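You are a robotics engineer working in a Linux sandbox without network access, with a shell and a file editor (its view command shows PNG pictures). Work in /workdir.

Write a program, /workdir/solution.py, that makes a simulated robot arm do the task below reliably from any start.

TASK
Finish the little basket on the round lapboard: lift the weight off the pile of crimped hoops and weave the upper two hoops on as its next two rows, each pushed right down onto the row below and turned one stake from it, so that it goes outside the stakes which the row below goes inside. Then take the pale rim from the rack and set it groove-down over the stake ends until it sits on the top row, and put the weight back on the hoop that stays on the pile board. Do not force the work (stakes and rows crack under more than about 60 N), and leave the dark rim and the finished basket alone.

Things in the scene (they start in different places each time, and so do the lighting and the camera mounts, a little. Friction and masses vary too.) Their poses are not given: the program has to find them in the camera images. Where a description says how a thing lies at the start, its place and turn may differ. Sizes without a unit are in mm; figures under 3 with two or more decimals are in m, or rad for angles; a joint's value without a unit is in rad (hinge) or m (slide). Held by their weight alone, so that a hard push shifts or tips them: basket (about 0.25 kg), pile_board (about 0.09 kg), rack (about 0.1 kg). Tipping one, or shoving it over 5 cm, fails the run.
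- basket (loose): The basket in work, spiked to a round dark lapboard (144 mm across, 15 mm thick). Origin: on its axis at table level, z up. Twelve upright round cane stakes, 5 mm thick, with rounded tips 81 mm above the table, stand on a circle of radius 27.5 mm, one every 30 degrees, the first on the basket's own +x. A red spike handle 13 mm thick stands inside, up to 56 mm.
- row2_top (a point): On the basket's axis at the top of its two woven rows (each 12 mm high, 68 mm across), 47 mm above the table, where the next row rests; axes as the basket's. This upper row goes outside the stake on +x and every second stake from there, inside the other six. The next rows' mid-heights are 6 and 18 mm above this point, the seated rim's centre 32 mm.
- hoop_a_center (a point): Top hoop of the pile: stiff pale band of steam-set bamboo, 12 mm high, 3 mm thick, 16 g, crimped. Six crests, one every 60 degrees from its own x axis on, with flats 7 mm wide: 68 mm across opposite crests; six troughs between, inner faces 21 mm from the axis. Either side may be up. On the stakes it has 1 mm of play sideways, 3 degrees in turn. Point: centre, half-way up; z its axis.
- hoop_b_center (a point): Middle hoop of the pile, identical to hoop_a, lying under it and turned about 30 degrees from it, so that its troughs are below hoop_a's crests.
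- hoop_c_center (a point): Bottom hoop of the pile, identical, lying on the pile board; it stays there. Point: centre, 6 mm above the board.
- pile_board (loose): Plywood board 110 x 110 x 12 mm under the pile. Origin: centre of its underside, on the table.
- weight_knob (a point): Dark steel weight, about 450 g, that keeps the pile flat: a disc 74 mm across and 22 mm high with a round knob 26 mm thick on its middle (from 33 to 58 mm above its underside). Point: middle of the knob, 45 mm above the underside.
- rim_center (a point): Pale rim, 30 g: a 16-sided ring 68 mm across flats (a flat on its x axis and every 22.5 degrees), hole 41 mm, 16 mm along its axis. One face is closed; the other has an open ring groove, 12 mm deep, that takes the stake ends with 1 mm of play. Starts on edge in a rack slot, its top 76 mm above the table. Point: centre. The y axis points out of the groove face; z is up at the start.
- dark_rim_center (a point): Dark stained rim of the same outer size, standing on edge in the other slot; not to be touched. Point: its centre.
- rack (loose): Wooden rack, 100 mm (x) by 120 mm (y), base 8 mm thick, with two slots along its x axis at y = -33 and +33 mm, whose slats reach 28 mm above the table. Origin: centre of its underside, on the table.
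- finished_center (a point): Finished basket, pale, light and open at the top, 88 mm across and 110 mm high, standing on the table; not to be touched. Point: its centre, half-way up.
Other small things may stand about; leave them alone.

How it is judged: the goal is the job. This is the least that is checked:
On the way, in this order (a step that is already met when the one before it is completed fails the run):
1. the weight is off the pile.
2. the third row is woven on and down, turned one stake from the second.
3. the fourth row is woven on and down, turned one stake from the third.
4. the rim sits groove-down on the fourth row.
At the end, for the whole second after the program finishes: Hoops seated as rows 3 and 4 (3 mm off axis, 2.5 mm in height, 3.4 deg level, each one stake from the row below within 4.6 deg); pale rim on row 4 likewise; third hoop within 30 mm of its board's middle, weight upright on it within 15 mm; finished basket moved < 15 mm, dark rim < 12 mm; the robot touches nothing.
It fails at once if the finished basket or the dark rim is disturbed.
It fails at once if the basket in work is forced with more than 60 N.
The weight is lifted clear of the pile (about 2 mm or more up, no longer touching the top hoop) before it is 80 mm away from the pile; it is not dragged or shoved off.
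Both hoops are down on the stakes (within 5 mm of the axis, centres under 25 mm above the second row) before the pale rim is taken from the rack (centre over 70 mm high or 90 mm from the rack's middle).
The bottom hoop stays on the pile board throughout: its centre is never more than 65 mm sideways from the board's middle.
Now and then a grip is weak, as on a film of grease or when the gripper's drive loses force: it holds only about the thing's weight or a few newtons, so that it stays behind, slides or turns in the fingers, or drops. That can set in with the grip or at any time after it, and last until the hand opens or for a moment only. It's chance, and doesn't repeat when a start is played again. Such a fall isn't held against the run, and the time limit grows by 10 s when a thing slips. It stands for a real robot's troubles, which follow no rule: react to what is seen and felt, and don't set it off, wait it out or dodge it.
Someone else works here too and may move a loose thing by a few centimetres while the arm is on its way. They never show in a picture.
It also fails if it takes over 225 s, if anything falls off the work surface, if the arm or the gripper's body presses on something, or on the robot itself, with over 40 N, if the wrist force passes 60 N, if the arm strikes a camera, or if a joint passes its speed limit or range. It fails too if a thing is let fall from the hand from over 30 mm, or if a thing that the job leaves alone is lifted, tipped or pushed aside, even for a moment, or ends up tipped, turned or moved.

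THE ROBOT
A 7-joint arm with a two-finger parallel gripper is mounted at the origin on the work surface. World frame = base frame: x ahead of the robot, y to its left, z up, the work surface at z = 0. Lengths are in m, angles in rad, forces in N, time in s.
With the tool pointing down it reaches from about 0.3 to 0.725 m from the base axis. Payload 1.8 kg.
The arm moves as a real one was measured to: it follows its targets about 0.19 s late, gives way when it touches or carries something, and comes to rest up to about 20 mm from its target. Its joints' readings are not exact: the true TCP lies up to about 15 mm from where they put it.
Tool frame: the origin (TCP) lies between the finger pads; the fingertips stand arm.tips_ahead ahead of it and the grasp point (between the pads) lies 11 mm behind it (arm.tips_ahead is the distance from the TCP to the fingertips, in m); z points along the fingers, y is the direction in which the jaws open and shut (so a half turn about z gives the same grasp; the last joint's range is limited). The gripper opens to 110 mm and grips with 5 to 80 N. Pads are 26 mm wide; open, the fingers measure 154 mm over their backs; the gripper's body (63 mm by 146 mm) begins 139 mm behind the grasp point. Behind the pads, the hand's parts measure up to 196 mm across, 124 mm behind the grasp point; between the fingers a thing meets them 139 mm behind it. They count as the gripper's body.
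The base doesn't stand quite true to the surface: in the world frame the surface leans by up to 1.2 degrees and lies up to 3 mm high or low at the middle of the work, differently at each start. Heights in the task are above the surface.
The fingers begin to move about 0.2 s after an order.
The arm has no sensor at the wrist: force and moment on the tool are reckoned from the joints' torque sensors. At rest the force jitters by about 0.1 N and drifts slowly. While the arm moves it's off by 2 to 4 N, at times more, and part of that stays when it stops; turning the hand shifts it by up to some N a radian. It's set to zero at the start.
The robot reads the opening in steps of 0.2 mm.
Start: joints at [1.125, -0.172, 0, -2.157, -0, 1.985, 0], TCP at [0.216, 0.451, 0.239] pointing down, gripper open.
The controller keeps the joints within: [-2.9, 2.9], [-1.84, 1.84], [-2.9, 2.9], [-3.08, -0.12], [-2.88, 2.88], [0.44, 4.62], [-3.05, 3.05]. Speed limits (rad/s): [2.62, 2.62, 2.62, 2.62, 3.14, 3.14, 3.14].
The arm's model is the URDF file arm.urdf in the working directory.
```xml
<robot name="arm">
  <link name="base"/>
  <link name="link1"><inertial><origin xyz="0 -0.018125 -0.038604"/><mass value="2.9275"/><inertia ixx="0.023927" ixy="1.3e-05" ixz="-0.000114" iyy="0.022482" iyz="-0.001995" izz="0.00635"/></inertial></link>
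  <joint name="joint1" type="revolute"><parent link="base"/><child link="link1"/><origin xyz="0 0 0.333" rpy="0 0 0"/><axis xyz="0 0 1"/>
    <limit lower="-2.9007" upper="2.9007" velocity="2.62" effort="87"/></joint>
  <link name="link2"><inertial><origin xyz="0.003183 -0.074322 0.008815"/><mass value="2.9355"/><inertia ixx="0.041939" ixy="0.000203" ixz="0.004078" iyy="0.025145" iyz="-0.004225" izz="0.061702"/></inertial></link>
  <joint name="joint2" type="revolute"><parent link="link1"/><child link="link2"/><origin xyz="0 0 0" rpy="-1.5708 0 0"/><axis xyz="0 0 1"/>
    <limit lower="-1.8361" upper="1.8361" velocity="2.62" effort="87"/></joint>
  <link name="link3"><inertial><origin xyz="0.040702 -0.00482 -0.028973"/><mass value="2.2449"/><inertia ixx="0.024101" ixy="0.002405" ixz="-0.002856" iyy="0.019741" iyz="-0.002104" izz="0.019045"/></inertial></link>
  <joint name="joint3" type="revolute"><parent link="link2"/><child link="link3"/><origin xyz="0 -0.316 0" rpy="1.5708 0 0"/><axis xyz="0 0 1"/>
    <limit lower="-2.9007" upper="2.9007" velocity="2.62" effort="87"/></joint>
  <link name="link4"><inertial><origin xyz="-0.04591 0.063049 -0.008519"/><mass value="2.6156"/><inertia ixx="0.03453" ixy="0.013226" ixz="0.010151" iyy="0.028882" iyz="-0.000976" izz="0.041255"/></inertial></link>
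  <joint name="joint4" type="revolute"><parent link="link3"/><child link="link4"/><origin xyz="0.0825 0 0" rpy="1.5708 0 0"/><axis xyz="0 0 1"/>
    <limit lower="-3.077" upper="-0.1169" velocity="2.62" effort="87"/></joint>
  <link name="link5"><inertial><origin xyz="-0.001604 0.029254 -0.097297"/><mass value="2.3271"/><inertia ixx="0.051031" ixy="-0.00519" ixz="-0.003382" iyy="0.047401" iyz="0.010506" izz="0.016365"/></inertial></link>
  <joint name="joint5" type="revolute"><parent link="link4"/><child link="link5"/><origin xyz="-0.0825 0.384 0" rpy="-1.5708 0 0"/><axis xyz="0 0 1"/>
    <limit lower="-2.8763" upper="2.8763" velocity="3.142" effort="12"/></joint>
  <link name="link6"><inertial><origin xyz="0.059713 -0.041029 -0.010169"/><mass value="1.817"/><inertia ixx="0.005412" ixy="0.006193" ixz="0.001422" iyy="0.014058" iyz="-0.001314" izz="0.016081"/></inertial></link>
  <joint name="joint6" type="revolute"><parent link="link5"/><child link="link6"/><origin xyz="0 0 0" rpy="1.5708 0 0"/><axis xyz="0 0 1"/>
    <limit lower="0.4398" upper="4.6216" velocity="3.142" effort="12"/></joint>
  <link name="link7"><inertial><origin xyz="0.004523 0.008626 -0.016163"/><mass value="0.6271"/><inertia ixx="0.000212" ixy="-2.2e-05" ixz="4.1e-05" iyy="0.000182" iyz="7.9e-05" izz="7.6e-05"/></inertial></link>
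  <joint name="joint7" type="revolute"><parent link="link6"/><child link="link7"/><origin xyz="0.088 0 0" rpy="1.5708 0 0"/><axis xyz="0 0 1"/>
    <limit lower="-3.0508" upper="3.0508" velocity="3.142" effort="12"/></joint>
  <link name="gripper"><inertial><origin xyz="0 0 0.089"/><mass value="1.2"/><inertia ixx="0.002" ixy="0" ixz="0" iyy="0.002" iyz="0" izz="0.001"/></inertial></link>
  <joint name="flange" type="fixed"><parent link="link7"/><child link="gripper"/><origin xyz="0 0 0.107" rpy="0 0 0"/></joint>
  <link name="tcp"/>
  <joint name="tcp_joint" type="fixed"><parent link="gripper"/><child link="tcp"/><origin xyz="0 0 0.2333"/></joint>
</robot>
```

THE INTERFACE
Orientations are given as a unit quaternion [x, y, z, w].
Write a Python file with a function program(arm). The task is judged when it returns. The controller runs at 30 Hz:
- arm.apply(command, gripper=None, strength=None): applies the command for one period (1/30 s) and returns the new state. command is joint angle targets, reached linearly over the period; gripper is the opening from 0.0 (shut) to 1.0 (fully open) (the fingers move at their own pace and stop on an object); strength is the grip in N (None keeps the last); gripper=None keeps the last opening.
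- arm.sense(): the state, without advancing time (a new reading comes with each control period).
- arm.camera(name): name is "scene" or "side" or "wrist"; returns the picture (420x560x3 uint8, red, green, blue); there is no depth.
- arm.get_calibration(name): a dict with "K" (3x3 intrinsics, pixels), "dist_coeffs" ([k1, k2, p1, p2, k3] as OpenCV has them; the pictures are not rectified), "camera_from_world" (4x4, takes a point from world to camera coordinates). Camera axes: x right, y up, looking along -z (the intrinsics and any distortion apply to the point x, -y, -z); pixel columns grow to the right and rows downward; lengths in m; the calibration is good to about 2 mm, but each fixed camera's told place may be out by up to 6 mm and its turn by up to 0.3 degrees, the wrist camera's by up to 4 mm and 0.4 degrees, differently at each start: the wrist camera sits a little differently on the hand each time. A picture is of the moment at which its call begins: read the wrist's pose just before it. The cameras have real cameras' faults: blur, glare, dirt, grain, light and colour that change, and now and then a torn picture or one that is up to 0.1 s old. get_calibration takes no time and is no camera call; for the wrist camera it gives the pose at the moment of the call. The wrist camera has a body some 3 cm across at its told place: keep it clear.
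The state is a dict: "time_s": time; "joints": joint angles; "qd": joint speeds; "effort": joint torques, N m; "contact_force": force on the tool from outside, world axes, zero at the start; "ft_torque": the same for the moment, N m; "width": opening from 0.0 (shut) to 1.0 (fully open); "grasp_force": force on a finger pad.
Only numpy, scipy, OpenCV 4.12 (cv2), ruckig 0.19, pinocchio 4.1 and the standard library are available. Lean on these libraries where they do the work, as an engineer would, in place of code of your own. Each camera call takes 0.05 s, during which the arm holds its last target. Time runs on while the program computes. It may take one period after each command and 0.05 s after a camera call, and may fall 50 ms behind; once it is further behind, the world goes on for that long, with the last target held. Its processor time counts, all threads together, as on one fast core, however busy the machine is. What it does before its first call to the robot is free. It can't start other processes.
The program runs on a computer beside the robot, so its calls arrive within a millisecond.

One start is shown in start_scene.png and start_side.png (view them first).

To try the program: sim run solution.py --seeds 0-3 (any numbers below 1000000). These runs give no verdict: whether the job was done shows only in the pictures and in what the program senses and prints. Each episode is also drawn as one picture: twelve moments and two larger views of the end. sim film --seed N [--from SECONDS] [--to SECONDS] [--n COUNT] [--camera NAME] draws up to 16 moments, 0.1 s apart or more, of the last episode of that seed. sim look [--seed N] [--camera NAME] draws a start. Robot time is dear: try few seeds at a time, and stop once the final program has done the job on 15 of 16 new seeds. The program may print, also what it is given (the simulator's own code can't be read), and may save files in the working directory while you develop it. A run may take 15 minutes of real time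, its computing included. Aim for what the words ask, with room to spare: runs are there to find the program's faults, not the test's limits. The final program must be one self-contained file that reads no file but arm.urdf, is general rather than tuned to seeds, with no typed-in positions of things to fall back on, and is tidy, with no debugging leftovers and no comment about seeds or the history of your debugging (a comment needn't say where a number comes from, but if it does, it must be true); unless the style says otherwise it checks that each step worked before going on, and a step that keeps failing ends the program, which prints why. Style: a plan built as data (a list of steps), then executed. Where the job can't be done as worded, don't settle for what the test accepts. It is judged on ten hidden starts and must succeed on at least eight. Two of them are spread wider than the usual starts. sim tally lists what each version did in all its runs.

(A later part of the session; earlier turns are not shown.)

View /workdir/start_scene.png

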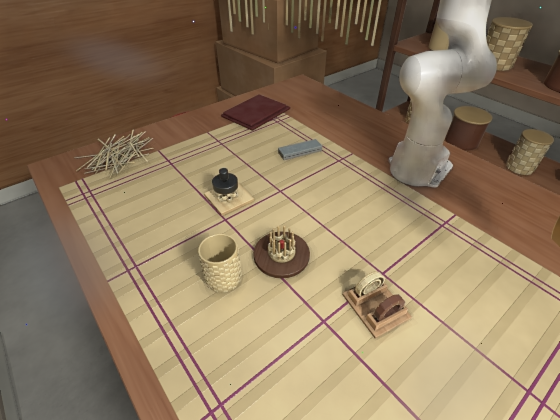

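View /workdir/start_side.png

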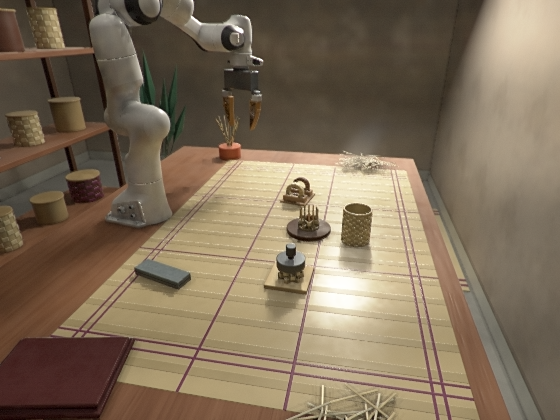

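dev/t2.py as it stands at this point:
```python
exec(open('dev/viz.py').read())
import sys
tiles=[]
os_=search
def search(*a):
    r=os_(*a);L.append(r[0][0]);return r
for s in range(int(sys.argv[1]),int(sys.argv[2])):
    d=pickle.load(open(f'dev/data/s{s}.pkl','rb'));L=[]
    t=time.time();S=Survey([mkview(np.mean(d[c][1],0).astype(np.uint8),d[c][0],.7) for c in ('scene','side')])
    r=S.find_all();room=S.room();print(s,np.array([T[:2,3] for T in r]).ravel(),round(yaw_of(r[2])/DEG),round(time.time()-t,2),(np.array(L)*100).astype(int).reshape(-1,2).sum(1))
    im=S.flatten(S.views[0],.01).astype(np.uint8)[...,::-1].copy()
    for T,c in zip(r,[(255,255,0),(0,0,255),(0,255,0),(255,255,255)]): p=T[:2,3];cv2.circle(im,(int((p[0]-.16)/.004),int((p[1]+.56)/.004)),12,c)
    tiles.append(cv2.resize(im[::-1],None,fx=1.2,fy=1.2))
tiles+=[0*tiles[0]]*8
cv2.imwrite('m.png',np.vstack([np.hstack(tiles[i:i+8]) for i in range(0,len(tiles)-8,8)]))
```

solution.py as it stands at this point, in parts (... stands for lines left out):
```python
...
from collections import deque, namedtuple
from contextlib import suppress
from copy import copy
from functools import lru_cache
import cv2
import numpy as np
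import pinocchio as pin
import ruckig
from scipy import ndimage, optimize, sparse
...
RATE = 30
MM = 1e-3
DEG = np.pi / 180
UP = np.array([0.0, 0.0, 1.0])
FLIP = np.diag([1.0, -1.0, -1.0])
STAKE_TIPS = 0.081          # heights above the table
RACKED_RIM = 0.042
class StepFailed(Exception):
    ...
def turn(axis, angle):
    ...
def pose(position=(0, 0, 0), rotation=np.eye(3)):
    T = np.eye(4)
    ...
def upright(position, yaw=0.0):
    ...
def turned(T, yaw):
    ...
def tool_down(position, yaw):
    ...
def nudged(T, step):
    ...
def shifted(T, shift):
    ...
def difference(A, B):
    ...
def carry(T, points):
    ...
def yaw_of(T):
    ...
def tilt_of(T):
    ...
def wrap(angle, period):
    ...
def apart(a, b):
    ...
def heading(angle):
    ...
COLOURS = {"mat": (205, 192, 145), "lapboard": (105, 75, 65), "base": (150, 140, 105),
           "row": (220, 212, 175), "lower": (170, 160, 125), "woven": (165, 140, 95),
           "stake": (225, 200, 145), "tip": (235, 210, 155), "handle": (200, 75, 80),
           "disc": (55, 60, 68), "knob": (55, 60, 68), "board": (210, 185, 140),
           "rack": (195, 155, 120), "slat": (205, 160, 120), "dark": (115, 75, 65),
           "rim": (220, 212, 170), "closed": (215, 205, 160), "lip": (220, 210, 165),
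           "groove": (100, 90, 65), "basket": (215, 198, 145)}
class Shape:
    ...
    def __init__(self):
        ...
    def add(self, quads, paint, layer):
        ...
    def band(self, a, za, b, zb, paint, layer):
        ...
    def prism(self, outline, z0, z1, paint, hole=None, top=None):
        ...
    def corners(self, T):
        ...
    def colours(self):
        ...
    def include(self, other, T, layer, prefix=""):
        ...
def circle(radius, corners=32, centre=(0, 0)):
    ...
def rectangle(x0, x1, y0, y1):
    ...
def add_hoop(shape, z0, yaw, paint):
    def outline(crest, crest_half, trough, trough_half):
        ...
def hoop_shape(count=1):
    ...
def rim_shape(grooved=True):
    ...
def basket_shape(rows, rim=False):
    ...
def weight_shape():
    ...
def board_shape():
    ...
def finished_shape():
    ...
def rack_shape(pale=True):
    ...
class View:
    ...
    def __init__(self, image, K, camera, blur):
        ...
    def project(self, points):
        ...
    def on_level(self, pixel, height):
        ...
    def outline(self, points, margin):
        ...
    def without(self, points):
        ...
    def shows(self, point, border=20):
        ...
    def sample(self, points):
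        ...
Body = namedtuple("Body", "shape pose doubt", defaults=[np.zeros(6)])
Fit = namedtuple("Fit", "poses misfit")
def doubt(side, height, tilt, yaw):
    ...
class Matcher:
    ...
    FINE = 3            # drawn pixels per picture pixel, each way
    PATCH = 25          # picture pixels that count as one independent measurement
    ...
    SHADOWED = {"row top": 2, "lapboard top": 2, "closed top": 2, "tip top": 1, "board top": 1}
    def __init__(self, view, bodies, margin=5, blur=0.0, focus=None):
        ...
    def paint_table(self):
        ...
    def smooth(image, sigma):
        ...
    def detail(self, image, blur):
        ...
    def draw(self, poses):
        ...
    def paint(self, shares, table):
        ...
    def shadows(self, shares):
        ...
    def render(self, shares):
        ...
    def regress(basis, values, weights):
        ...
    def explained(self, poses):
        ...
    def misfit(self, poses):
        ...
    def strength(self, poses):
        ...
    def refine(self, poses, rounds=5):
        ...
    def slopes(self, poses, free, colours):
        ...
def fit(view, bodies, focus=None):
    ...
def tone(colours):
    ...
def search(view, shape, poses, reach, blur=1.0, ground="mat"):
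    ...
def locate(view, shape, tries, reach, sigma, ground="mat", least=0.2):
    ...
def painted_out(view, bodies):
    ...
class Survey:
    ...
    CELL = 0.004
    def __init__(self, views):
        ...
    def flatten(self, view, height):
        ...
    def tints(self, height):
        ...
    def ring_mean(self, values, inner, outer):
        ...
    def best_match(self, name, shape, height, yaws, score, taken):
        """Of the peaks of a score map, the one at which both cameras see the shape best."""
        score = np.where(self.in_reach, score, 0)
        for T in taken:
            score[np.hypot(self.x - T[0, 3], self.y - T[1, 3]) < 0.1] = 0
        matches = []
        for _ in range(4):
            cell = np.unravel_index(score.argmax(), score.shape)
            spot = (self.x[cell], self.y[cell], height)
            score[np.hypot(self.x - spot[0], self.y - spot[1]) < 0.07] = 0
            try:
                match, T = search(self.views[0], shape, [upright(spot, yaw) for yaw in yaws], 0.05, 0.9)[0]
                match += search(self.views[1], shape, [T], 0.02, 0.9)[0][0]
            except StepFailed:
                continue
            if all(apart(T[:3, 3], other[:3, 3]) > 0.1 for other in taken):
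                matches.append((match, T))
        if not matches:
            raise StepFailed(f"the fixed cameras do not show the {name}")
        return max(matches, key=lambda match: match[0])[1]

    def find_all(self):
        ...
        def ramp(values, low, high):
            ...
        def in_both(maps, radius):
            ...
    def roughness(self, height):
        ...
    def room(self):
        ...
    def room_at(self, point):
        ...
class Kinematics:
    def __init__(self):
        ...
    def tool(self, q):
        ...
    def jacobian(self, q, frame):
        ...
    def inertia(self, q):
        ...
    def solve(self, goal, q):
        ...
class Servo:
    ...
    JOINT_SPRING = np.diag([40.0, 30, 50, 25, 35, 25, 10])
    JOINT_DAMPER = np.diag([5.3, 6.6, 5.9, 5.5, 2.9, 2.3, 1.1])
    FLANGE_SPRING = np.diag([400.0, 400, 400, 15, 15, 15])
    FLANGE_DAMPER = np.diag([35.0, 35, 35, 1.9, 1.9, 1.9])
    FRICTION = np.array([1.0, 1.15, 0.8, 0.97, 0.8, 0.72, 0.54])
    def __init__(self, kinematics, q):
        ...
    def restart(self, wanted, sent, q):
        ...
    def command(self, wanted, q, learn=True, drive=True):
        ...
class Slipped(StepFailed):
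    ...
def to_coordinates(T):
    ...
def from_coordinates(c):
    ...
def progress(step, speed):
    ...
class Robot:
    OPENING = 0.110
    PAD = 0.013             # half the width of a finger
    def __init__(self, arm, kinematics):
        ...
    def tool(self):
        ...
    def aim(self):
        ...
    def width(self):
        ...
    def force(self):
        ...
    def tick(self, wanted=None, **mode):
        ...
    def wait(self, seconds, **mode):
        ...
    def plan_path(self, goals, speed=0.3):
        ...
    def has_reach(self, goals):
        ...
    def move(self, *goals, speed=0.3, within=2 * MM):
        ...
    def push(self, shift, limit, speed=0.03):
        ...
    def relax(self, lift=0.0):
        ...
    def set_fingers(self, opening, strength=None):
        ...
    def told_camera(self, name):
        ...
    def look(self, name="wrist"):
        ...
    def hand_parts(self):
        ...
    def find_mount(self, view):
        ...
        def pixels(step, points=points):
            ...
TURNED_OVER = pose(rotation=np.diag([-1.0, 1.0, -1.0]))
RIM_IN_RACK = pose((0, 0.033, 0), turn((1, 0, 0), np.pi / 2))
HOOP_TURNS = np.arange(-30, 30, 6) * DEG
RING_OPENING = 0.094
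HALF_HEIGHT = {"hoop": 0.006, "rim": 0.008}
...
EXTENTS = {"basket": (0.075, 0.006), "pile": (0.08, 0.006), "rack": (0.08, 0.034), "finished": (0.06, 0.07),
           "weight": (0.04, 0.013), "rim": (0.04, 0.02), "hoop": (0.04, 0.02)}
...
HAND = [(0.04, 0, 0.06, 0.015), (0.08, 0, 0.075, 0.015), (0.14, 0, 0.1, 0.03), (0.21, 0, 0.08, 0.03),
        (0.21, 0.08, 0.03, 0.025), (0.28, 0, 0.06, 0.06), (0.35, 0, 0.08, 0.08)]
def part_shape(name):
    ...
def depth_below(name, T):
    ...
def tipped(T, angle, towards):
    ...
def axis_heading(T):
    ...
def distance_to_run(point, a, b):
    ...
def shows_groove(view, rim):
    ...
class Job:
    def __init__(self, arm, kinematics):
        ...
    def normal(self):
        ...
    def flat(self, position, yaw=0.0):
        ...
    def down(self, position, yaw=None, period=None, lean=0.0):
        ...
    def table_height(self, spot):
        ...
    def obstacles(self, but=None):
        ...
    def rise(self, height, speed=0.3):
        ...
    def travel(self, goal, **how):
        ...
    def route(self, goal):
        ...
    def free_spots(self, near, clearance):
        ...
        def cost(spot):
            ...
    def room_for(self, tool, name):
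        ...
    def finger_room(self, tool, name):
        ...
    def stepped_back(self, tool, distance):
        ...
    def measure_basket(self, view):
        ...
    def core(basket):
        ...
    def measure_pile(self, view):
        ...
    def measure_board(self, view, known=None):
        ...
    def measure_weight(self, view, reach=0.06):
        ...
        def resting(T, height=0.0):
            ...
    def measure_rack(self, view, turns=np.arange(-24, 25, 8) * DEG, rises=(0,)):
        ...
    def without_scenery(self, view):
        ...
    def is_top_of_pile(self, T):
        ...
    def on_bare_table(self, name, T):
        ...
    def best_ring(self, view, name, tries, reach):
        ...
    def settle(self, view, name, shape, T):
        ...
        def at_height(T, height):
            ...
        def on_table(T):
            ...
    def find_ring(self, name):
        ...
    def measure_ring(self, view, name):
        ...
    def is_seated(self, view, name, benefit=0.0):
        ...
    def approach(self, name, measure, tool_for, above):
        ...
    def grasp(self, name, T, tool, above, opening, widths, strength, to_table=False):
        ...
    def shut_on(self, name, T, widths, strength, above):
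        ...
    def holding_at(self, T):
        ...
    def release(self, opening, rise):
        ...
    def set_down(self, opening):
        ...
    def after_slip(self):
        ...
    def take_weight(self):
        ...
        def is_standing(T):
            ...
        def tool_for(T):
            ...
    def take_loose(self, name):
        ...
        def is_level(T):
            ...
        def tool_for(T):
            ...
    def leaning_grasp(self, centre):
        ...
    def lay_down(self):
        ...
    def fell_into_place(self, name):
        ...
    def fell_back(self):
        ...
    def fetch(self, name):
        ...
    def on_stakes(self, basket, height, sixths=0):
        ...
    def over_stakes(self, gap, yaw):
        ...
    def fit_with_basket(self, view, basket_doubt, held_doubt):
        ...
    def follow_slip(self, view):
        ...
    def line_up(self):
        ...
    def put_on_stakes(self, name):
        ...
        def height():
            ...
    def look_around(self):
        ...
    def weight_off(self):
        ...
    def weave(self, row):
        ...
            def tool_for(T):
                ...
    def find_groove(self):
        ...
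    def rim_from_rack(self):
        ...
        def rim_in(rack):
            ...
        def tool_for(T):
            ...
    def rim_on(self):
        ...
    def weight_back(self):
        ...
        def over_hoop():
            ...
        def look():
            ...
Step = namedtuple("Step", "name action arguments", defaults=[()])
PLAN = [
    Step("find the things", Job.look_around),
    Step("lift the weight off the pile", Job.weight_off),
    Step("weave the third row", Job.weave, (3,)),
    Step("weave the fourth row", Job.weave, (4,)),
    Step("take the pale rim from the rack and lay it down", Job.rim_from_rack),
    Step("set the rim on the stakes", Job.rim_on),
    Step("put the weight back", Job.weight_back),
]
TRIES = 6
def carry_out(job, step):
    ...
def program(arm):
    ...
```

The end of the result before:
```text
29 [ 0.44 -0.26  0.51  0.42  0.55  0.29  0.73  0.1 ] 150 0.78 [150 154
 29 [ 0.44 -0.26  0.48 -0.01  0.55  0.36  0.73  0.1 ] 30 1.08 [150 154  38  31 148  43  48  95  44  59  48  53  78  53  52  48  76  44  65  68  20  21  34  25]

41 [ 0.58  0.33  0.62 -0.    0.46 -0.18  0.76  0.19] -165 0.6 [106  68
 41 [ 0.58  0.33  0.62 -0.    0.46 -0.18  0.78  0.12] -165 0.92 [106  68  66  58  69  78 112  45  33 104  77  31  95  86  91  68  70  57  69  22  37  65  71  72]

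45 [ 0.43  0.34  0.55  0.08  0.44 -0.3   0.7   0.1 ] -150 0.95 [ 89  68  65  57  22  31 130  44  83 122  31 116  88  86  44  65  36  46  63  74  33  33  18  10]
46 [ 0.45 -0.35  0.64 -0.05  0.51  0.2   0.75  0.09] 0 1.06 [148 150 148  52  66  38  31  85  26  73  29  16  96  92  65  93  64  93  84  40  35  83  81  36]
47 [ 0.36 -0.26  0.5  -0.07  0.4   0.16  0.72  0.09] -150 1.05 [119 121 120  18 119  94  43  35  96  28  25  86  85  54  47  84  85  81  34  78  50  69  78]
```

```bash
cd /workdir; python - <<'E'
p='src/40_survey.py';s=open(p).read()
s=s.replace("        matches = []\n","        matches, score = [], score / (score.max() + 1e-9)\n")
s=s.replace("            spot = (self.x[cell], self.y[cell], height)\n","            spot, peak = (self.x[cell], self.y[cell], height), score[cell]\n")
s=s.replace("matches.append((match, T))","matches.append((match + 0.25 * peak, T))")
open(p,'w').write(s)
E
python dev/t2.py 0 48 > /tmp/b.txt; python - <<'E'
import re,numpy as np
for a,b in zip(open('/tmp/a.txt'),open('/tmp/b.txt')):
    f=lambda l:np.array(re.search(r'\[(.*?)\]',l)[1].split(),float)
    if np.abs(f(a)-f(b)).max()>.015: print(a,b)
E
cat src/*.py | grep -v '#DEV' > solution.py; sim run solution.py --seeds 100-107
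```

```text
24 [ 0.42 -0.18  0.43  0.06  0.4   0.38  0.7   0.08] 15 0.7 [134 133  
 24 [ 0.42 -0.18  0.43  0.06  0.4   0.38  0.7   0.11] 15 1.11 [134 133  17  48  61  55 127  39  40 126  27  39  86  85  56  83  41  40  71  36  71  23  25  28]

29 [ 0.44 -0.26  0.51  0.42  0.55  0.29  0.73  0.1 ] 150 0.78 [150 154
 29 [ 0.45 -0.26  0.48 -0.01  0.55  0.36  0.73  0.12] 30 1.12 [150 154  38  31 148  43  48  95  44  59  48  53  78  53  52  48  76  44  65  68  20  21  34  25]

seed 100: ran (124.6 s, 11.68 s of it while the program computed)
  peaks (forces smoothed over 0.04 s; joint_speed as a share of its limit): {'wrist_N': 10.93, 'joint_speed': 0.49}
  printed:
      6.4 s  done: find the things
     19.8 s  done: lift the weight off the pile
     37.3 s  done: weave the third row
     56.3 s  done: weave the fourth row
     78.5 s  done: take the pale rim from the rack and lay it down
     98.7 s  done: set the rim on the stakes
    106.4 s  put the weight back: it slipped out of the fingers
    123.2 s  done: put the weight back
seed 101: ran (125.35 s, 10.25 s of it while the program computed)
  peaks (forces smoothed over 0.04 s; joint_speed as a share of its limit): {'wrist_N': 10.88, 'joint_speed': 0.49}
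  printed:
      6.5 s  done: find the things
     13.6 s  lift the weight off the pile: it slipped out of the fingers
     27.0 s  done: lift the weight off the pile
     46.7 s  done: weave the third row
     65.5 s  done: weave the fourth row
     88.7 s  done: take the pale rim from the rack and lay it down
    109.2 s  done: set the rim on the stakes
    123.9 s  done: put the weight back
seed 102: ran (113.75 s, 10.1 s of it while the program computed)
  peaks (forces smoothed over 0.04 s; joint_speed as a share of its limit): {'wrist_N': 11.39, 'joint_speed': 0.46}; upsets: ['basket was moved 26 mm at 3.0 s']
  printed:
      6.5 s  done: find the things
     19.5 s  done: lift the weight off the pile
     37.3 s  done: weave the third row
     56.4 s  done: weave the fourth row
     77.2 s  done: take the pale rim from the rack and lay it down
     97.2 s  done: set the rim on the stakes
    112.3 s  done: put the weight back
seed 103: ran (126.81 s, 12.07 s of it while the program computed)
  peaks (forces smoothed over 0.04 s; joint_speed as a share of its limit): {'wrist_N': 10.94, 'joint_speed': 0.49}; upsets: ['basket was moved 18 mm at 3.1 s']
  printed:
      6.8 s  done: find the things
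     20.1 s  done: lift the weight off the pile
     37.5 s  done: weave the third row
     57.4 s  done: weave the fourth row
     78.9 s  done: take the pale rim from the rack and lay it down
     98.4 s  done: set the rim on the stakes
    107.2 s  put the weight back: it slipped out of the fingers
    125.4 s  done: put the weight back
seed 104: ran (115.58 s, 10.45 s of it while the program computed)
  peaks (forces smoothed over 0.04 s; joint_speed as a share of its limit): {'wrist_N': 9.87, 'joint_speed': 0.48}
  printed:
      6.6 s  done: find the things
     19.8 s  done: lift the weight off the pile
     39.6 s  done: weave the third row
     58.6 s  done: weave the fourth row
     79.9 s  done: take the pale rim from the rack and lay it down
     99.1 s  done: set the rim on the stakes
    114.2 s  done: put the weight back
seed 105: ran (124.56 s, 12.46 s of it while the program computed)
  peaks (forces smoothed over 0.04 s; joint_speed as a share of its limit): {'wrist_N': 10.37, 'joint_speed': 0.46}; upsets: ['basket was moved 29 mm at 3.2 s']
  printed:
      6.7 s  done: find the things
     18.6 s  done: lift the weight off the pile
     37.4 s  done: weave the third row
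     43.5 s  weave the fourth row: it slipped out of the fingers
     66.0 s  done: weave the fourth row
     87.5 s  done: take the pale rim from the rack and lay it down
    107.7 s  done: set the rim on the stakes
    123.1 s  done: put the weight back
seed 106: ran (124.83 s, 10.37 s of it while the program computed)
  peaks (forces smoothed over 0.04 s; joint_speed as a share of its limit): {'wrist_N': 9.87, 'joint_speed': 0.49}
  printed:
      7.2 s  done: find the things
     20.4 s  done: lift the weight off the pile
     40.0 s  done: weave the third row
     47.1 s  weave the fourth row: it slipped out of the fingers
     67.5 s  done: weave the fourth row
     88.0 s  done: take the pale rim from the rack and lay it down
    107.7 s  done: set the rim on the stakes
    123.4 s  done: put the weight back
seed 107: ran (111.87 s, 10.67 s of it while the program computed)
  peaks (forces smoothed over 0.04 s; joint_speed as a share of its limit): {'wrist_N': 10.32, 'joint_speed': 0.48}
  printed:
      6.8 s  done: find the things
     18.4 s  done: lift the weight off the pile
     36.2 s  done: weave the third row
     54.3 s  done: weave the fourth row
     75.4 s  done: take the pale rim from the rack and lay it down
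     94.9 s  done: set the rim on the stakes
    110.4 s  done: put the weight back
seed 100 drawn, picture: /workdir/pics/film_88_100.png
seed 101 drawn, picture: /workdir/pics/film_88_101.png
seed 102 drawn, picture: /workdir/pics/film_88_102.png
seed 103 drawn, picture: /workdir/pics/film_88_103.png
seed 104 drawn, picture: /workdir/pics/film_88_104.png
seed 105 drawn, picture: /workdir/pics/film_88_105.png
seed 106 drawn, picture: /workdir/pics/film_88_106.png
seed 107 drawn, picture: /workdir/pics/film_88_107.png
8 run
```

```bash
cd /workdir; cat > dev/ends.py <<'E'
import cv2,sys,numpy as np,glob
T=[]
for s in sys.argv[1:]:
    f=sorted(glob.glob(f'pics/film_*_{s}.png'),key=lambda f:int(f.split('_')[1]))[-1];im=cv2.imread(f)
    e=im[675:];a=e[60:330,150:450];b=cv2.resize(e[110:350,740:1080],None,fx=1.875,fy=1.875,interpolation=cv2.INTER_CUBIC)
    a=cv2.resize(a,(300,270));c=cv2.resize(im[470:650,930:1170],(300,180));t=np.hstack([np.vstack([a,c]),b[:450]]);cv2.putText(t,s,(5,25),0,.8,(0,0,255),2);T.append(t)
cv2.imwrite('m.png',np.vstack([np.hstack(T[i:i+2]) for i in range(0,len(T),2)]))
E
python dev/ends.py 100 101 102 103 104 105 106 107
```

View /workdir/m.png

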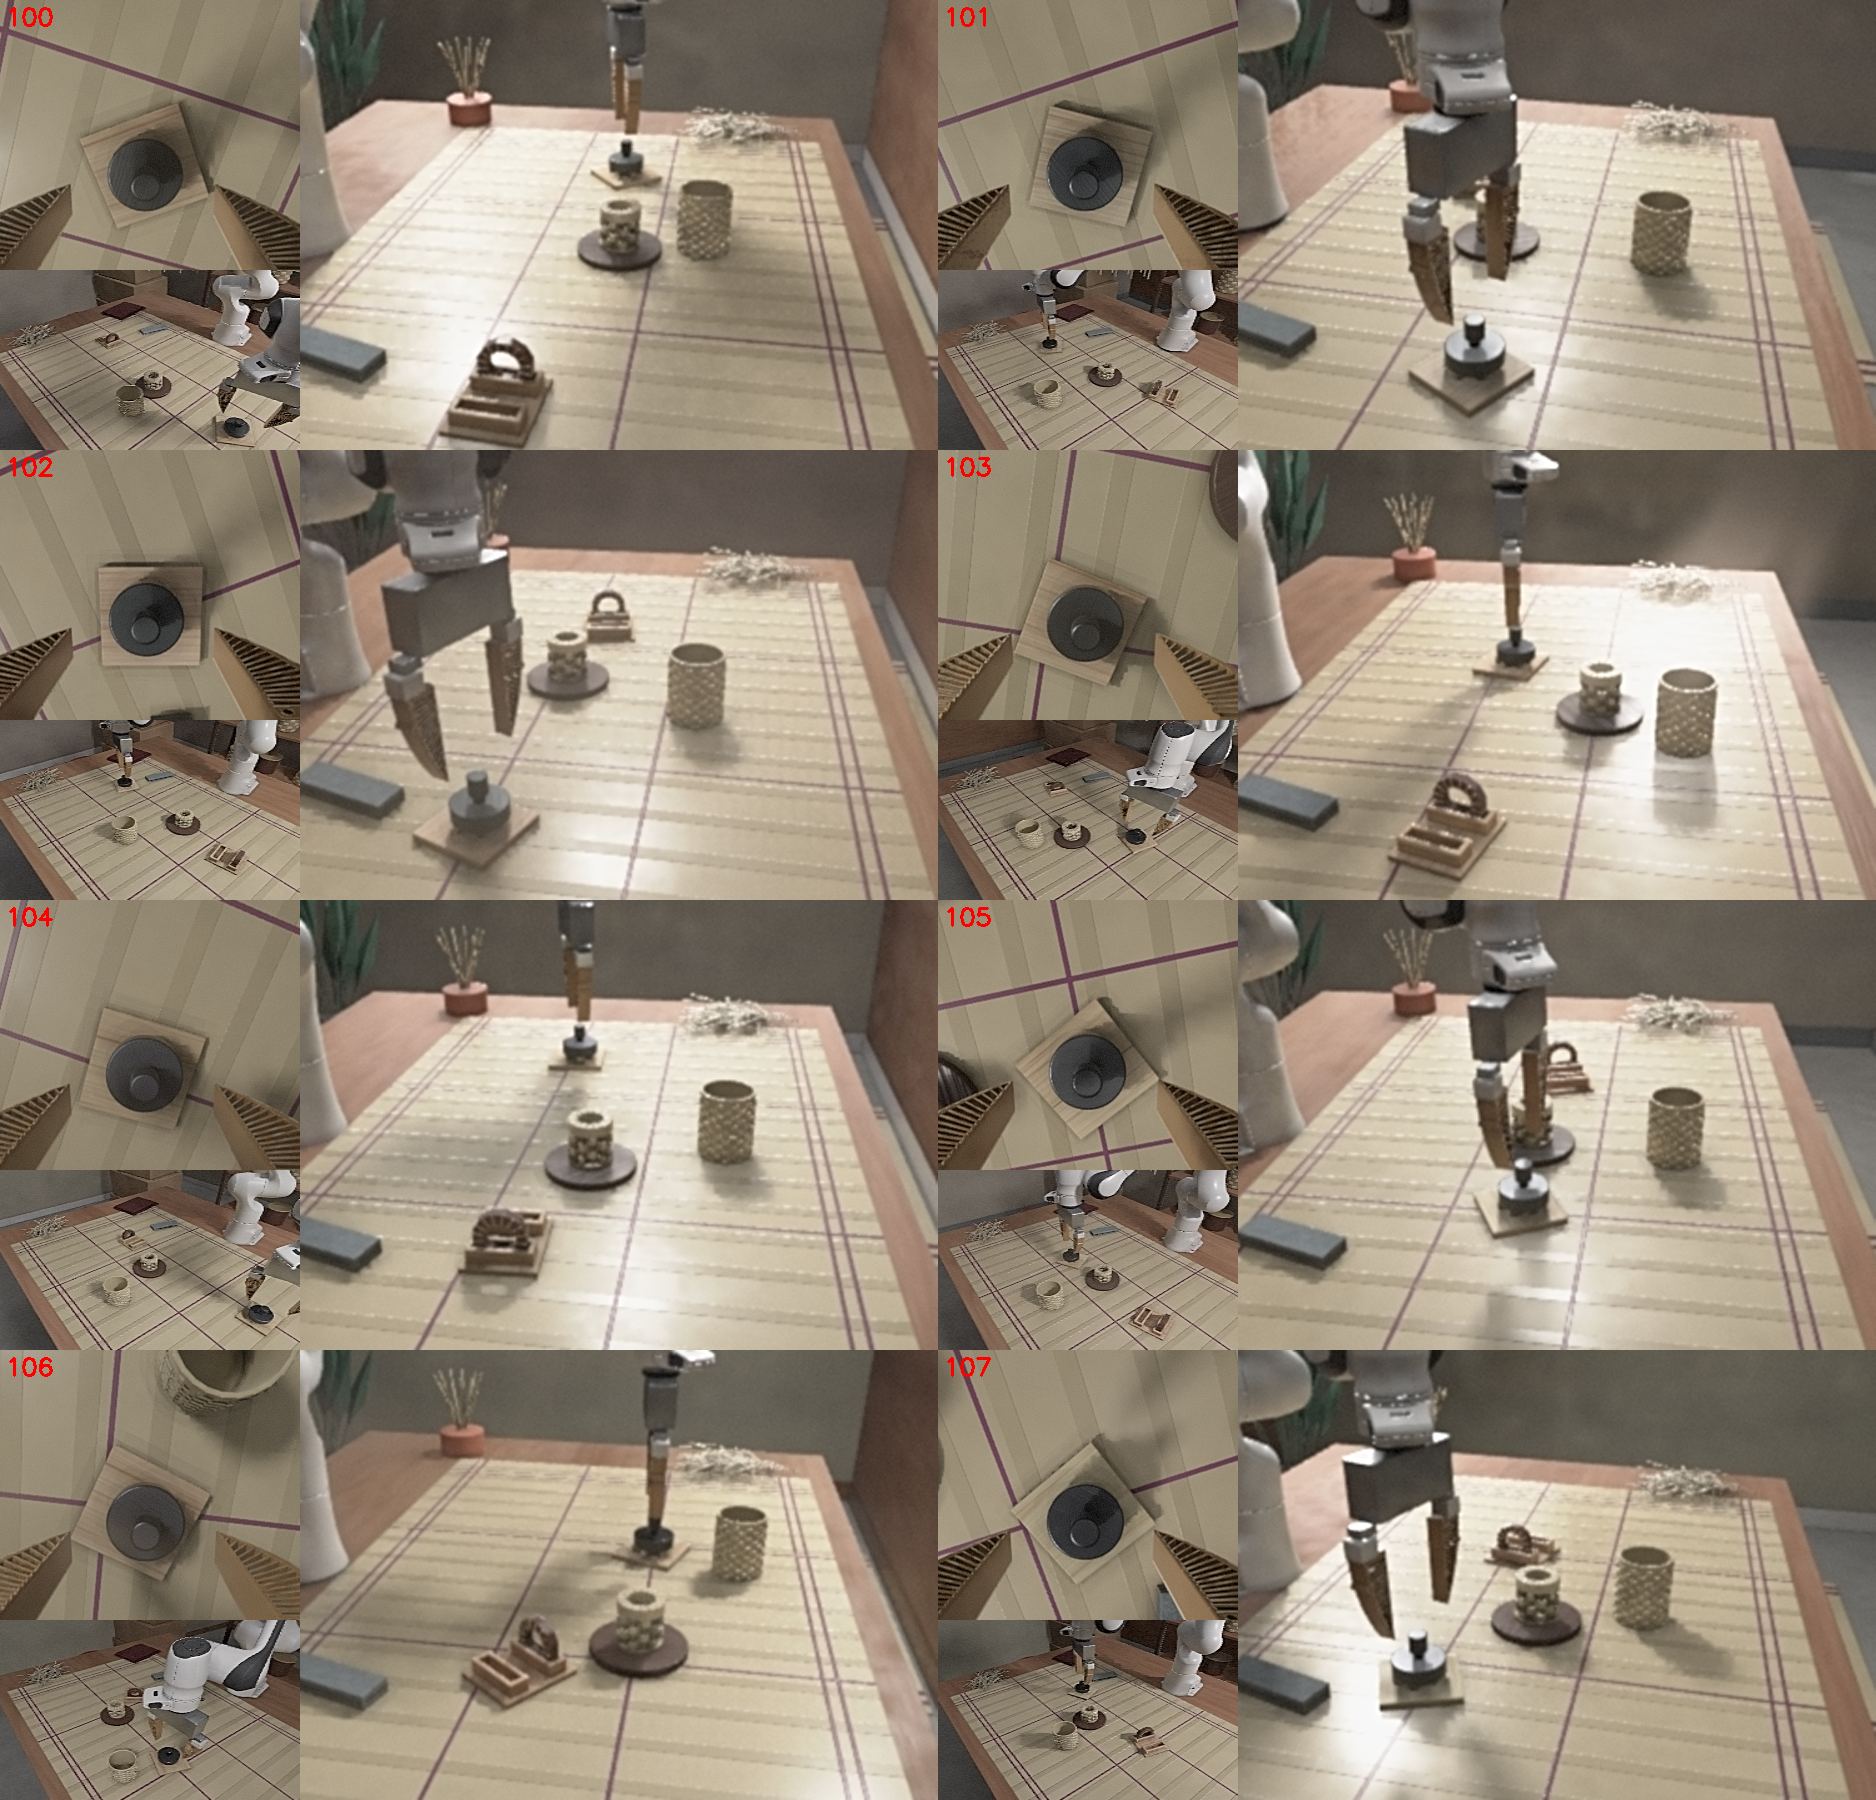

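```bash
cd /workdir; sim run solution.py --seeds 108-115 | grep -v "done: [flwts]\|drawn"; python dev/ends.py 108 109 110 111 112 113 114 115
```

View /workdir/m.png

```text
seed 108: ran (110.62 s, 9.64 s of it while the program computed)
  peaks (forces smoothed over 0.04 s; joint_speed as a share of its limit): {'wrist_N': 10.48, 'joint_speed': 0.49}; upsets: ['basket was moved 27 mm at 3.2 s']
  printed:
    109.1 s  done: put the weight back
seed 109: ran (115.12 s, 10.32 s of it while the program computed)
  peaks (forces smoothed over 0.04 s; joint_speed as a share of its limit): {'wrist_N': 9.74, 'joint_speed': 0.43}
  printed:
    113.7 s  done: put the weight back
seed 110: ran (112.02 s, 10.72 s of it while the program computed)
  peaks (forces smoothed over 0.04 s; joint_speed as a share of its limit): {'wrist_N': 8.75, 'joint_speed': 0.53}
  printed:
    110.6 s  done: put the weight back
seed 111: ran (117.02 s, 10.05 s of it while the program computed)
  peaks (forces smoothed over 0.04 s; joint_speed as a share of its limit): {'wrist_N': 11.72, 'joint_speed': 0.52}
  printed:
    115.6 s  done: put the weight back
seed 112: ran (66.62 s, 8.32 s of it while the program computed)
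  peaks (forces smoothed over 0.04 s; joint_speed as a share of its limit): {'wrist_N': 10.97, 'joint_speed': 0.4}
  printed:
     59.3 s  take the pale rim from the rack and lay it down: cannot reach [ 0.237 -0.032  0.126]
     60.6 s  take the pale rim from the rack and lay it down: cannot reach [ 0.237 -0.032  0.127]
     61.7 s  take the pale rim from the rack and lay it down: cannot reach [ 0.238 -0.032  0.129]
     62.8 s  take the pale rim from the rack and lay it down: cannot reach [ 0.238 -0.032  0.127]
     63.9 s  take the pale rim from the rack and lay it down: cannot reach [ 0.238 -0.032  0.128]
     65.0 s  take the pale rim from the rack and lay it down: cannot reach [ 0.238 -0.031  0.128]
    giving up after 6 tries: take the pale rim from the rack and lay it down
seed 113: ran (113.82 s, 10.99 s of it while the program computed)
  peaks (forces smoothed over 0.04 s; joint_speed as a share of its limit): {'wrist_N': 10.76, 'joint_speed': 0.45}
  printed:
    112.4 s  done: put the weight back
seed 114: ran (112.77 s, 8.88 s of it while the program computed)
  peaks (forces smoothed over 0.04 s; joint_speed as a share of its limit): {'wrist_N': 10.08, 'joint_speed': 0.52}
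  printed:
     13.7 s  lift the weight off the pile: it slipped out of the fingers
     83.4 s  take the pale rim from the rack and lay it down: the arm is at the end of its reach
     89.1 s  take the pale rim from the rack and lay it down: the arm is at the end of its reach
     94.7 s  take the pale rim from the rack and lay it down: the arm is at the end of its reach
    100.3 s  take the pale rim from the rack and lay it down: the arm is at the end of its reach
    105.9 s  take the pale rim from the rack and lay it down: the arm is at the end of its reach
    111.5 s  take the pale rim from the rack and lay it down: the arm is at the end of its reach
    giving up after 6 tries: take the pale rim from the rack and lay it down
seed 115: ran (117.39 s, 10.46 s of it while the program computed)
  peaks (forces smoothed over 0.04 s; joint_speed as a share of its limit): {'wrist_N': 11.43, 'joint_speed': 0.52}
  printed:
    116.0 s  done: put the weight back
8 run
```

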